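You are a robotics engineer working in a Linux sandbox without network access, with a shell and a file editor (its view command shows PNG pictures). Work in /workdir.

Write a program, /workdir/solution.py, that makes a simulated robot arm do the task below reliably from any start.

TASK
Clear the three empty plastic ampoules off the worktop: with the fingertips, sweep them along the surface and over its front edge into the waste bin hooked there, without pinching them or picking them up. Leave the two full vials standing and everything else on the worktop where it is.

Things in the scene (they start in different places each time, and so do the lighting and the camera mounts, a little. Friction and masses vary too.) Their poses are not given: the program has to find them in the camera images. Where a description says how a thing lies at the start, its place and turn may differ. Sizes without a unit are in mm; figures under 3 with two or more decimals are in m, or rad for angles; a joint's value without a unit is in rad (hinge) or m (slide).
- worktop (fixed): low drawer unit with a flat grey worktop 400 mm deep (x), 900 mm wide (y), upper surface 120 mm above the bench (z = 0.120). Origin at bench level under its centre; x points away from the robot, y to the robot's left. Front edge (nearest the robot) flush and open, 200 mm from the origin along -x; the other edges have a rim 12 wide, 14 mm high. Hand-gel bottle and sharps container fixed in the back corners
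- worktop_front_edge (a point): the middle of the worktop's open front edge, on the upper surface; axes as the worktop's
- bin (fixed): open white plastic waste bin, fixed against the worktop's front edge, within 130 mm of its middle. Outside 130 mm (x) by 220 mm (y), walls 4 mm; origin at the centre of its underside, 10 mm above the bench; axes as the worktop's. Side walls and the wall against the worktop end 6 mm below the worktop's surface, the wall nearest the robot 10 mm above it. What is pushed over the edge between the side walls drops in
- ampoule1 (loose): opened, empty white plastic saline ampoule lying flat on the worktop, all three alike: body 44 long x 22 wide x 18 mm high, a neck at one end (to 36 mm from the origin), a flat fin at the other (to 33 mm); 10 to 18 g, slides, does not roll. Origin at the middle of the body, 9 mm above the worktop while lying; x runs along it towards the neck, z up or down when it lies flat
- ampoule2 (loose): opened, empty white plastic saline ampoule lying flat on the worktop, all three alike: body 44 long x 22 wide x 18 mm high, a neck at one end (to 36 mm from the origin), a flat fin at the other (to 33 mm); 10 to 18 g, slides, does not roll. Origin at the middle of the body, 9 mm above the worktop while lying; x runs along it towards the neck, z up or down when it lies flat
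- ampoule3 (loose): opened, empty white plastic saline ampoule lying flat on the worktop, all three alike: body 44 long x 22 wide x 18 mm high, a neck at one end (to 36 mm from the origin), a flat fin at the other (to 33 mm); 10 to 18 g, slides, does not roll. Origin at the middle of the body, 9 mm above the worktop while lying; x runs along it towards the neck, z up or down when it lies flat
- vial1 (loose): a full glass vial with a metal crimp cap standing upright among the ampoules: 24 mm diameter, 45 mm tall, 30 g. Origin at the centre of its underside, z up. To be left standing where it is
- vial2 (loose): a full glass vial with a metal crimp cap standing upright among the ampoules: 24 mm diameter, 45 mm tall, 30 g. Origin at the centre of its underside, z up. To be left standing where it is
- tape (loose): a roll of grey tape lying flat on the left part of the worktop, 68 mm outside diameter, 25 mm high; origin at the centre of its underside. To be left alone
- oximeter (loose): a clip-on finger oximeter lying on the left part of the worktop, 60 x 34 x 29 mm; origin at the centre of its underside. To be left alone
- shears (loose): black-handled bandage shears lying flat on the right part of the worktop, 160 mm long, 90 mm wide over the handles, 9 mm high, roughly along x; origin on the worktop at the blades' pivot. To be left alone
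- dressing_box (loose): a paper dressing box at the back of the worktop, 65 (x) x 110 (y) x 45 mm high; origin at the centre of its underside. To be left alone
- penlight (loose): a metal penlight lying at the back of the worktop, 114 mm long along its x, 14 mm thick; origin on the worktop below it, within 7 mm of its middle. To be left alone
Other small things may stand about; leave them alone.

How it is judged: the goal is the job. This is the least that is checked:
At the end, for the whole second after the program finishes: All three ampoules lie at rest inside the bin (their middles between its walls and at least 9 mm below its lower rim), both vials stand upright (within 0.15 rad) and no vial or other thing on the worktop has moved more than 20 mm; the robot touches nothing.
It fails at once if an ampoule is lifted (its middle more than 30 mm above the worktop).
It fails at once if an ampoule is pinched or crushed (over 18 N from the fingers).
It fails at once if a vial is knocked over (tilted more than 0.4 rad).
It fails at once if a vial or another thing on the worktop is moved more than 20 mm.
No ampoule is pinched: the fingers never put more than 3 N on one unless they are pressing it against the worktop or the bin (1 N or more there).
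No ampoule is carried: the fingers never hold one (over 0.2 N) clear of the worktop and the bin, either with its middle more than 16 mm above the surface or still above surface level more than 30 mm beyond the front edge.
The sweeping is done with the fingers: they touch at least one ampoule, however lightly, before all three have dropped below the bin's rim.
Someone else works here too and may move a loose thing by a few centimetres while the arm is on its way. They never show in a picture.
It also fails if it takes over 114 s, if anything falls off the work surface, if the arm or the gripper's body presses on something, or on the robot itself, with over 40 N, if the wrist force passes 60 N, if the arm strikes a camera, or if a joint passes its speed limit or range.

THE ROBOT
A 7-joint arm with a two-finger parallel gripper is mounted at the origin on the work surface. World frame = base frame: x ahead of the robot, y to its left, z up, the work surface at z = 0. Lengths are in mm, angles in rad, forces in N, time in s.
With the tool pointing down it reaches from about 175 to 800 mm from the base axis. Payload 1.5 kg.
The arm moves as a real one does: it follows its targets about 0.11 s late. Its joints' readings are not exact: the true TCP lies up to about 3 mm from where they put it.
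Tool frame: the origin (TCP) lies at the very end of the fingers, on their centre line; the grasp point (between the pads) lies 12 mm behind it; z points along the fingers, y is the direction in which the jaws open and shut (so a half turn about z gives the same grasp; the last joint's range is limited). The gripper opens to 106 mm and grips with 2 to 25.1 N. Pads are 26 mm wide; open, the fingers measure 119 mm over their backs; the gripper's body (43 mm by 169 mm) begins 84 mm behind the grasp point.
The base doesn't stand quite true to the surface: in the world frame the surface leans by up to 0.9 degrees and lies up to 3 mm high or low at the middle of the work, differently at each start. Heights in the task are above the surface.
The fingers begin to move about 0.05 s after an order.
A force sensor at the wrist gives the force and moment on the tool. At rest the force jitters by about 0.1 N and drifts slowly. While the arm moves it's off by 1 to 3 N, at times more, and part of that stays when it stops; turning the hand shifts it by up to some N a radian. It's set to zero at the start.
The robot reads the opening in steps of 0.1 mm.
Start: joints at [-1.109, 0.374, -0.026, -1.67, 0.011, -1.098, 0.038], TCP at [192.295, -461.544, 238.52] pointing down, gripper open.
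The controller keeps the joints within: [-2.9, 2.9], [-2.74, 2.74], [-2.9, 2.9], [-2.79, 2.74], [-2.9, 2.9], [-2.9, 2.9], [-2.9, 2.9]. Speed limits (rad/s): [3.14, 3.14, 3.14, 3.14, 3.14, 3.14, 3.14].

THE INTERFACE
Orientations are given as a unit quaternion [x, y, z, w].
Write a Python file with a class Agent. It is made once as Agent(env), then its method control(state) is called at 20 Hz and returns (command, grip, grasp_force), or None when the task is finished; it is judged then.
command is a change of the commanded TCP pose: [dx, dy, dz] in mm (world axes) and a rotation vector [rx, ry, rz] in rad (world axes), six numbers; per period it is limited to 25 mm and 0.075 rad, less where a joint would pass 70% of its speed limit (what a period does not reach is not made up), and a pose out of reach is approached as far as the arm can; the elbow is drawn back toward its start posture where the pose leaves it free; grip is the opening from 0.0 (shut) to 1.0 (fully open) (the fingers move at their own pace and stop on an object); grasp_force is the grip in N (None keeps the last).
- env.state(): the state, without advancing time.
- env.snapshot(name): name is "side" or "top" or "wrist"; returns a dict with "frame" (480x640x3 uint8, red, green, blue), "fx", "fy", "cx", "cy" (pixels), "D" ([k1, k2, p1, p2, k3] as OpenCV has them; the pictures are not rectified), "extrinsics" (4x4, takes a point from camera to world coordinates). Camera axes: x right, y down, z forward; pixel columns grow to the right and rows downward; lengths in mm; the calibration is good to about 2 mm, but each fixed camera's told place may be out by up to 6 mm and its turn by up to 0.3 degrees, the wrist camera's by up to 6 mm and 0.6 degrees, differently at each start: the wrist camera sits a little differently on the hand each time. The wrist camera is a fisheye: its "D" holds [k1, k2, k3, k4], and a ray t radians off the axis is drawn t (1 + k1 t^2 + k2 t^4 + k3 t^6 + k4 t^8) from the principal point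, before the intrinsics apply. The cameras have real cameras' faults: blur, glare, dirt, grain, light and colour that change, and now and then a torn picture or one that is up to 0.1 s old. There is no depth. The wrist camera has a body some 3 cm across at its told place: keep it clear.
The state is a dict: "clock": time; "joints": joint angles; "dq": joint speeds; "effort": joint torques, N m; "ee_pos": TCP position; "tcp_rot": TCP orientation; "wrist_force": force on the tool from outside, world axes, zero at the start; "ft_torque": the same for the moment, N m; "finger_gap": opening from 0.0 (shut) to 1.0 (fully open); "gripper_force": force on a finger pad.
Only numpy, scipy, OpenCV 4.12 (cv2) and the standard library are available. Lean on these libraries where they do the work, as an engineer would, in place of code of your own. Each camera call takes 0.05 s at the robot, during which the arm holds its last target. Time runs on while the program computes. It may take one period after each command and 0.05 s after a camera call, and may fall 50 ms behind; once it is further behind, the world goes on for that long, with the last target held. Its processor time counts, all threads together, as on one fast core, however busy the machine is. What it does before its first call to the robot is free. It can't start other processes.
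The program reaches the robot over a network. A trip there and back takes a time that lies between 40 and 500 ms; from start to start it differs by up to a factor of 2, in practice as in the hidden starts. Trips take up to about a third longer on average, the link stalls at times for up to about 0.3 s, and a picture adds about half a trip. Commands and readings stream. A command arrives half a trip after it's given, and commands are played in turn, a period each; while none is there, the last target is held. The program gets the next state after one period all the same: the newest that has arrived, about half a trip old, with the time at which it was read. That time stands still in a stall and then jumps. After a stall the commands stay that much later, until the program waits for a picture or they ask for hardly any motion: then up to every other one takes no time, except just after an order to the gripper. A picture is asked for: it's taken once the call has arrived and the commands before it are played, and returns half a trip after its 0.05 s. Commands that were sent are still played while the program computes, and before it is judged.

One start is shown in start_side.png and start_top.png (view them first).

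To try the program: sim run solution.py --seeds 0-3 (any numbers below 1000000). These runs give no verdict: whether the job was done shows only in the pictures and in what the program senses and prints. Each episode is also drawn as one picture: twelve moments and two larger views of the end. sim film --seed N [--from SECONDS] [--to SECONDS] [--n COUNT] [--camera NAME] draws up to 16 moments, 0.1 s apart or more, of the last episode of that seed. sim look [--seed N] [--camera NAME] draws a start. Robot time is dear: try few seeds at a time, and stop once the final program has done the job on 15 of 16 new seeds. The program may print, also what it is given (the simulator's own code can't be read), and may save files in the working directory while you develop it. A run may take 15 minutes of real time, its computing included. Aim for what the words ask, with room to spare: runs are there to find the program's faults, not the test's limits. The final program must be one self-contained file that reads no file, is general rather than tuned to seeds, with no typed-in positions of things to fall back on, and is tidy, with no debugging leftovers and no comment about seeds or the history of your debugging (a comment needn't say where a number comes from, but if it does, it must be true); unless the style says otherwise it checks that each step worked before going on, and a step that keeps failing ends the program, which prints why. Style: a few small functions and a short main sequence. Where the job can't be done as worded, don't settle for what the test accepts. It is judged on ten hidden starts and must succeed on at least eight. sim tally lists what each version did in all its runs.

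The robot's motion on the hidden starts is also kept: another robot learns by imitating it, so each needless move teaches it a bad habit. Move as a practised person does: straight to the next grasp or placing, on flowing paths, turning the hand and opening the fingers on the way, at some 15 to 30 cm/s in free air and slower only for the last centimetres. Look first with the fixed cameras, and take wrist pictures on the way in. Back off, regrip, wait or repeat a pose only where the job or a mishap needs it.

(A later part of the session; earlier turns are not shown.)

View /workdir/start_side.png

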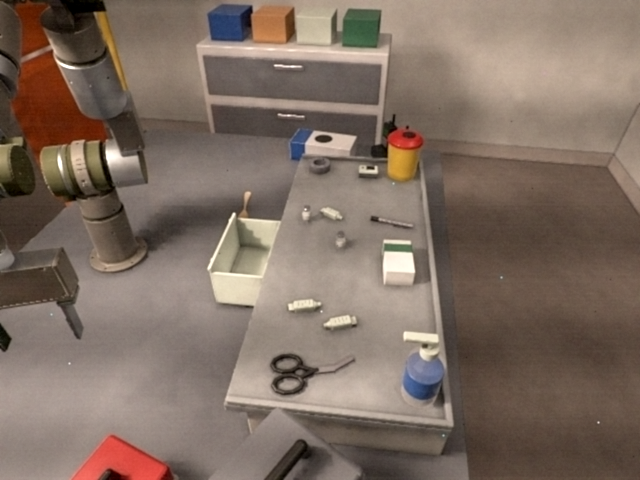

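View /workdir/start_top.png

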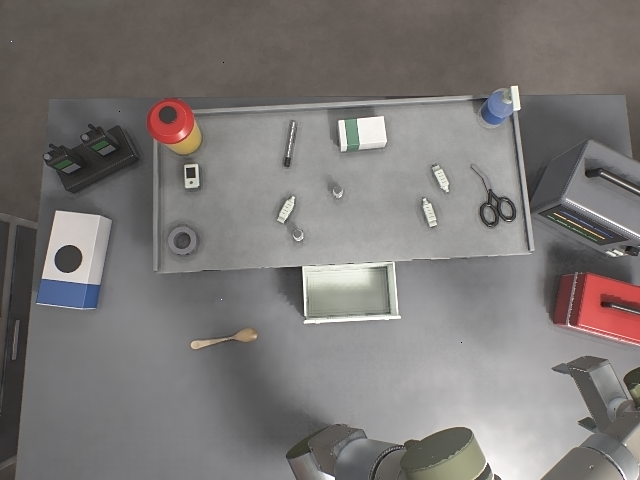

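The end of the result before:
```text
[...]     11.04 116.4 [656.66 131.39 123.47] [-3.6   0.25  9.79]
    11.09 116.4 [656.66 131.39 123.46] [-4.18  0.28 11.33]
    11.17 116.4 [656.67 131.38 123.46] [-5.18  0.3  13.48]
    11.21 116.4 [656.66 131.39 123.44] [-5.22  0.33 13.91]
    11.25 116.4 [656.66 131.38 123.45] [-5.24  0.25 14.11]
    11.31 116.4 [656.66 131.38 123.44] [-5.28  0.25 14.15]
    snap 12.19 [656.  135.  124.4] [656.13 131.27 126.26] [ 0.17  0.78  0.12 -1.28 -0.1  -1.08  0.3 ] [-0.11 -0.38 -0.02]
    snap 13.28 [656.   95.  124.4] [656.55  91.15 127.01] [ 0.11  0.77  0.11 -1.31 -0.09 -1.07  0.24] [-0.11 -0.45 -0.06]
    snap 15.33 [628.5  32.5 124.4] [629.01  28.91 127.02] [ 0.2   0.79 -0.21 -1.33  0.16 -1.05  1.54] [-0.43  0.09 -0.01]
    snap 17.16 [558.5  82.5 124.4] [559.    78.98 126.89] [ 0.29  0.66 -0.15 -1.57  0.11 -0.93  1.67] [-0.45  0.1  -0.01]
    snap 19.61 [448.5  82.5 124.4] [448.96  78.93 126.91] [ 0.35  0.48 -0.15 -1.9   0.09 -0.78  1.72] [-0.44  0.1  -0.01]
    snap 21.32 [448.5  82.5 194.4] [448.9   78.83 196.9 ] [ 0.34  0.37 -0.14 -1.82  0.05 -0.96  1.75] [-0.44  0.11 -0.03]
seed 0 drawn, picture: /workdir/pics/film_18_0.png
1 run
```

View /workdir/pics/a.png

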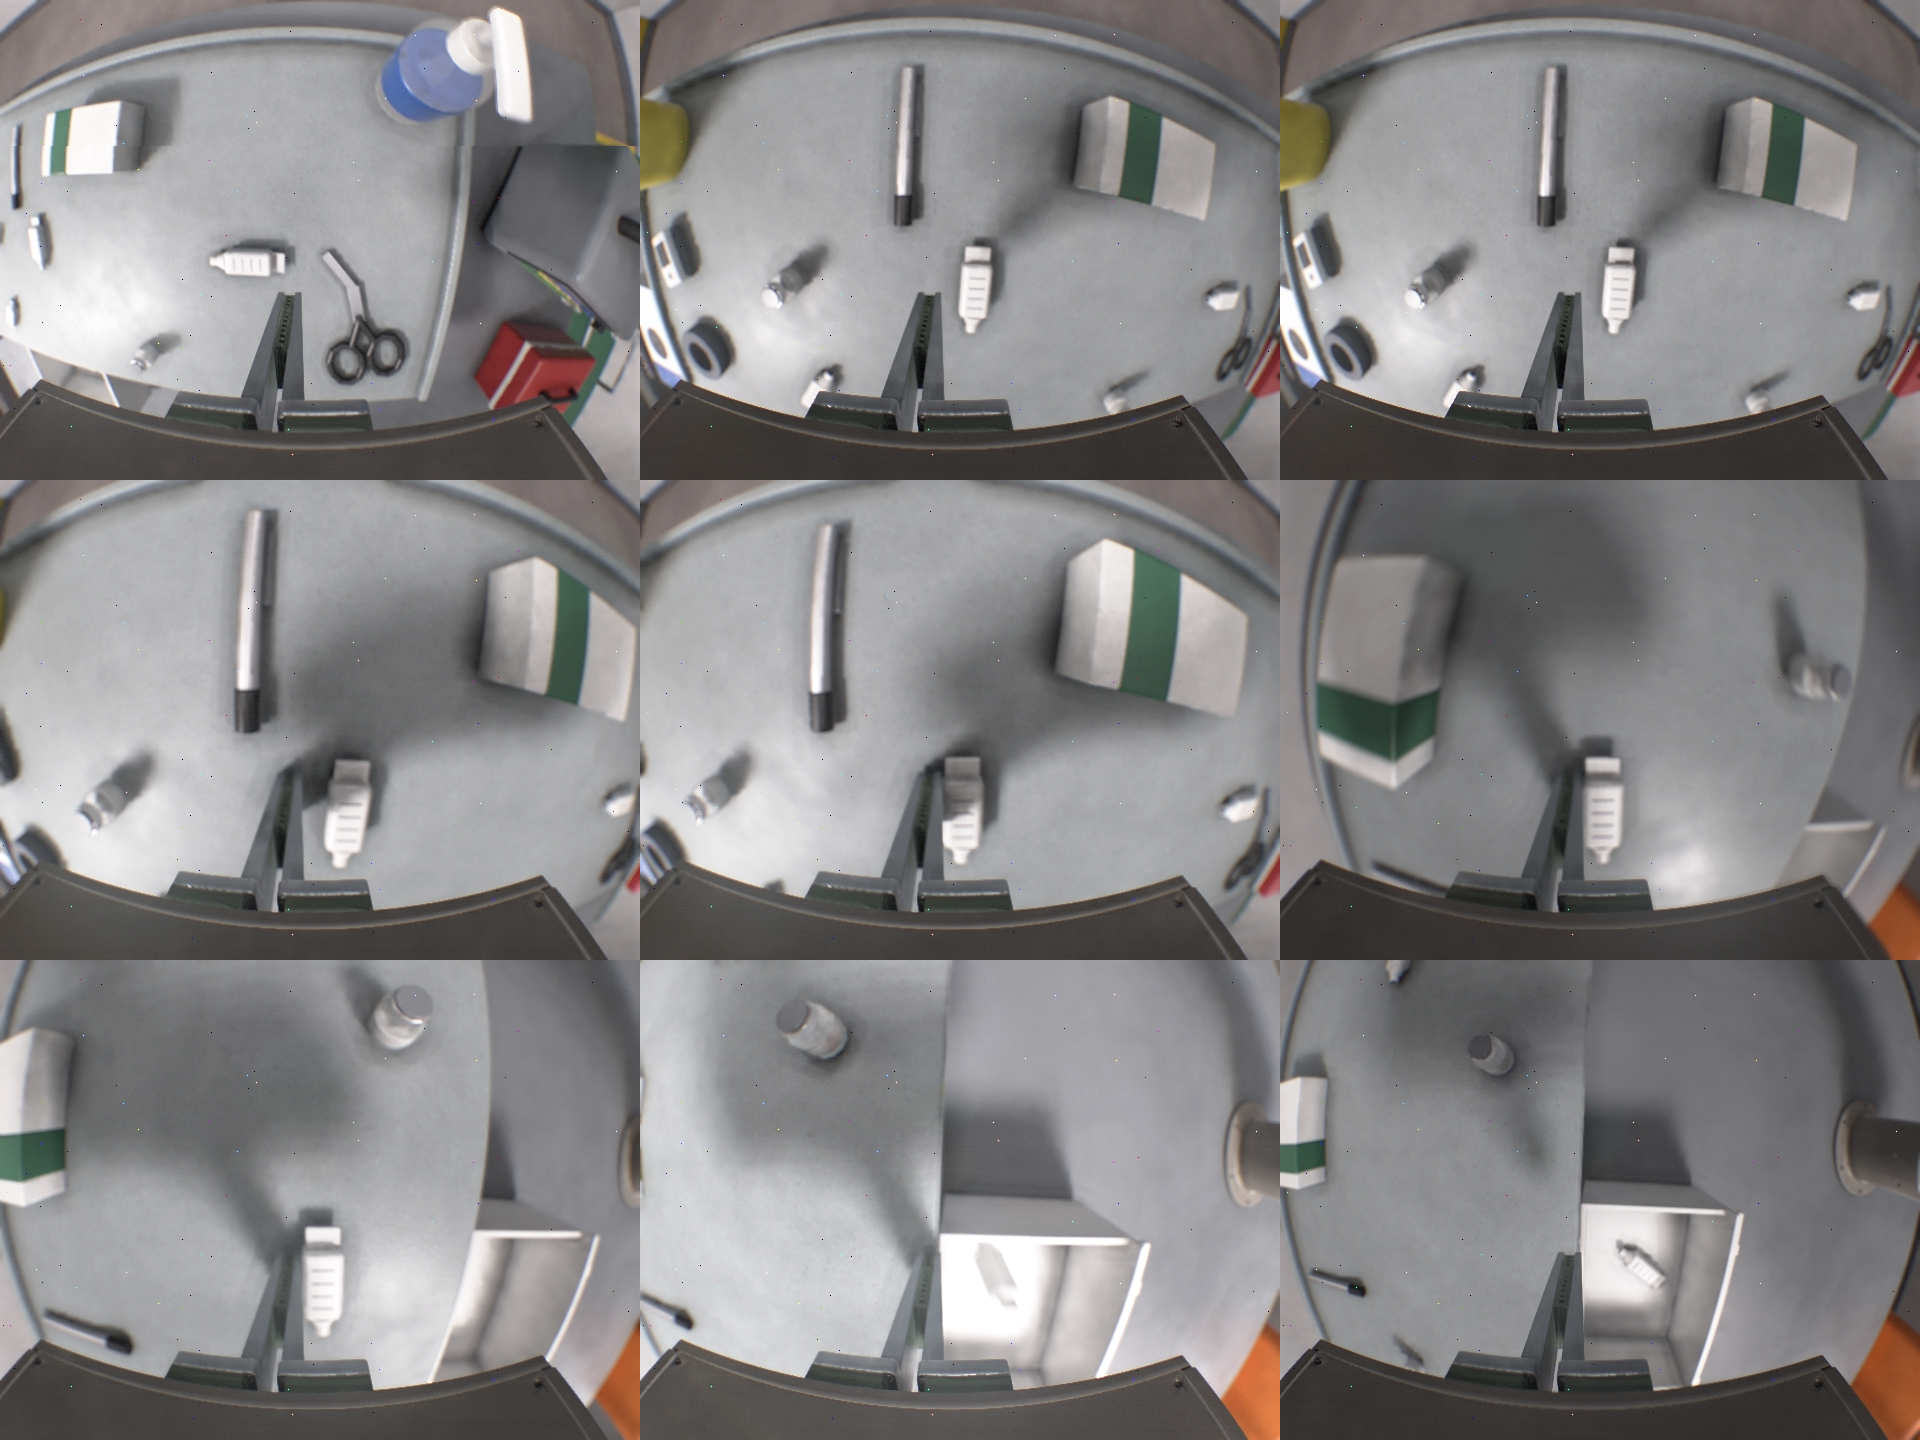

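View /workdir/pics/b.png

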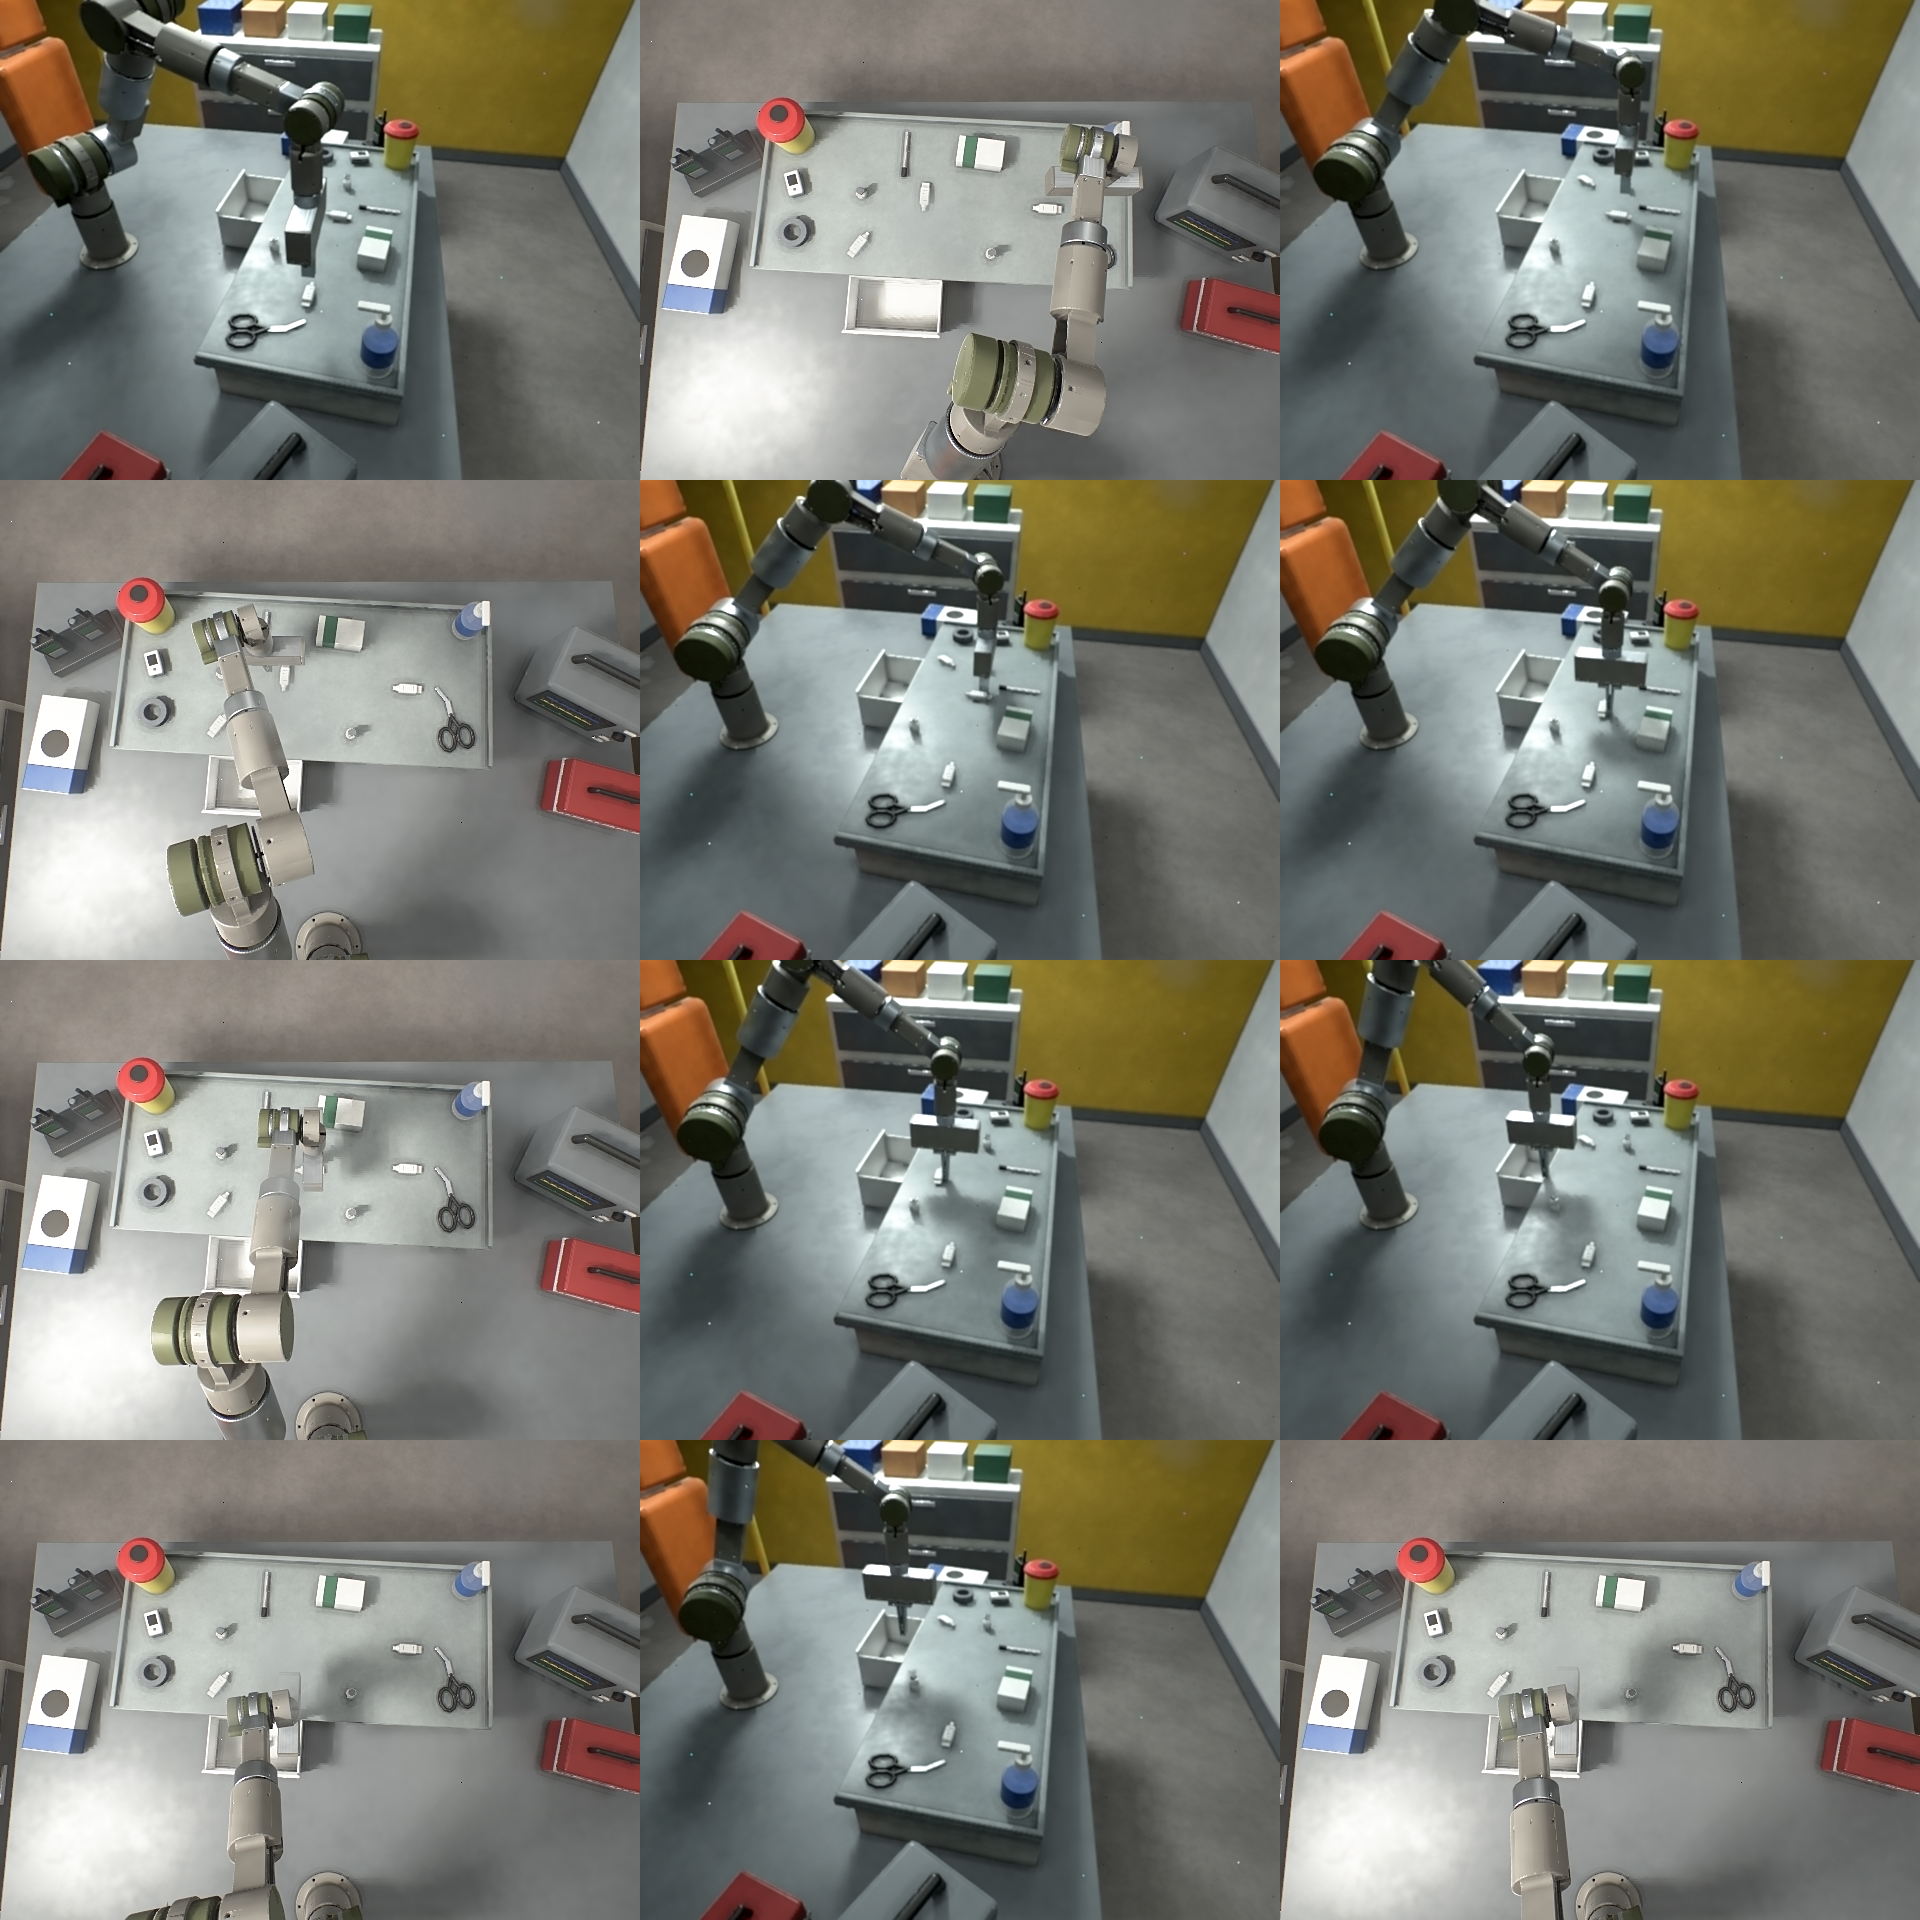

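```bash
cd /workdir; cat > dev/c.py <<'E'
import pickle,cv2,numpy as np
from scipy.spatial.transform import Rotation as R
np.set_printoptions(precision=2,suppress=True,linewidth=150)
def proj(c,P):
    T=np.linalg.inv(c['extrinsics']); q=P@T[:3,:3].T+T[:3,3]
    r=np.hypot(q[...,0],q[...,1]); t=np.arctan2(r,q[...,2]); D=c['D']; f=t*(1+D[0]*t**2+D[1]*t**4+D[2]*t**6+D[3]*t**8)/r
    return (c['fx']*q[...,0]*f+c['cx']).astype('f4'),(c['fy']*q[...,1]*f+c['cy']).astype('f4')
ims=[]
for s in range(16):
    d=pickle.load(open(f'data/s{s}.pkl','rb')); c=d['shots'][-1][1]; st=d['state']
    T=np.eye(4);T[:3,:3]=R.from_quat(st['tcp_rot']).as_matrix();T[:3,3]=st['ee_pos']
    E=np.linalg.inv(T)@c['extrinsics']; print(s,st['ee_pos'],E[:3,3],R.from_matrix(E[:3,:3]).as_euler('xyz',degrees=True),c['fx'],c['cx'],c['cy'])
    im=cv2.resize(c['frame'][260:440,140:460,::-1],None,fx=1.5,fy=1.5,interpolation=cv2.INTER_CUBIC)
    P=np.array([[x,y*k,z] for x in(13,-13) for y in(53,59.5) for k in(1,-1) for z in(0,-24)],float)
    for u,v in zip(*proj(dict(c,extrinsics=E),P)): cv2.circle(im,(int((u-139.5)*1.5),int((v-259.5)*1.5)),1,(0,0,255),-1)
    ims.append(im)
cv2.imwrite('pics/a.png',np.vstack([np.hstack(ims[i:i+4]) for i in range(0,16,4)]))
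sh,log=pickle.load(open('data/probe.pkl','rb'))
w=[c for n,c,s in sh if n=='wrist']
X,Y=np.meshgrid(np.arange(850,420,-.5),np.arange(460,-400,-.5),indexing='ij')
o=[cv2.remap(w[i]['frame'][...,::-1],*proj(w[i],np.dstack([X,Y,X*0+z])),cv2.INTER_CUBIC) for i,z in((2,128),(4,132))]
cv2.imwrite('pics/b.png',np.vstack(o))
E
python3 dev/c.py
```

View /workdir/pics/a.png

View /workdir/pics/b.png

```text
0 [ 191.85 -457.9   235.99] [  77.68   16.8  -152.91] [-16.8   -0.02  90.03] 299.944 315.836 250.448
1 [ 193.14 -461.12  238.35] [  77.72   16.8  -152.96] [-16.79  -0.02  90.03] 299.944 315.836 250.448
2 [ 191.91 -457.93  235.99] [  77.68   16.83 -152.91] [-16.8   -0.02  90.03] 299.944 315.836 250.448
3 [ 193.32 -460.71  234.87] [  77.68   16.81 -152.9 ] [-16.8   -0.02  90.03] 299.944 315.836 250.448
4 [ 191.68 -458.    236.02] [  77.68   16.79 -152.91] [-16.8   -0.02  90.03] 299.944 315.836 250.448
5 [ 191.87 -457.86  235.98] [  77.69   16.82 -152.92] [-16.8   -0.02  90.03] 299.944 315.836 250.448
6 [ 191.7  -458.01  236.  ] [  77.68   16.78 -152.91] [-16.8   -0.03  90.03] 299.944 315.836 250.448
7 [ 191.96 -457.9   235.98] [  77.69   16.8  -152.92] [-16.79  -0.02  90.03] 299.944 315.836 250.448
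8 [ 193.2  -461.07  238.35] [  77.72   16.8  -152.95] [-16.79  -0.02  90.03] 299.944 315.836 250.448
9 [ 191.69 -458.07  236.03] [  77.67   16.8  -152.91] [-16.8   -0.03  90.03] 299.944 315.836 250.448
10 [ 191.7  -457.94  235.99] [  77.68   16.8  -152.92] [-16.8   -0.02  90.03] 299.944 315.836 250.448
11 [ 191.88 -458.03  236.01] [  77.69   16.81 -152.92] [-16.8   -0.02  90.03] 299.944 315.836 250.448
12 [ 191.79 -457.79  232.62] [  77.68   16.81 -152.83] [-16.81  -0.02  90.03] 299.944 315.836 250.448
13 [ 191.72 -457.95  236.  ] [  77.68   16.81 -152.92] [-16.8   -0.02  90.03] 299.944 315.836 250.448
14 [ 193.16 -460.79  234.86] [  77.68   16.78 -152.91] [-16.8   -0.02  90.02] 299.944 315.836 250.448
15 [ 193.38 -460.98  238.34] [  77.72   16.8  -152.95] [-16.79  -0.02  90.03] 299.944 315.836 250.448
```

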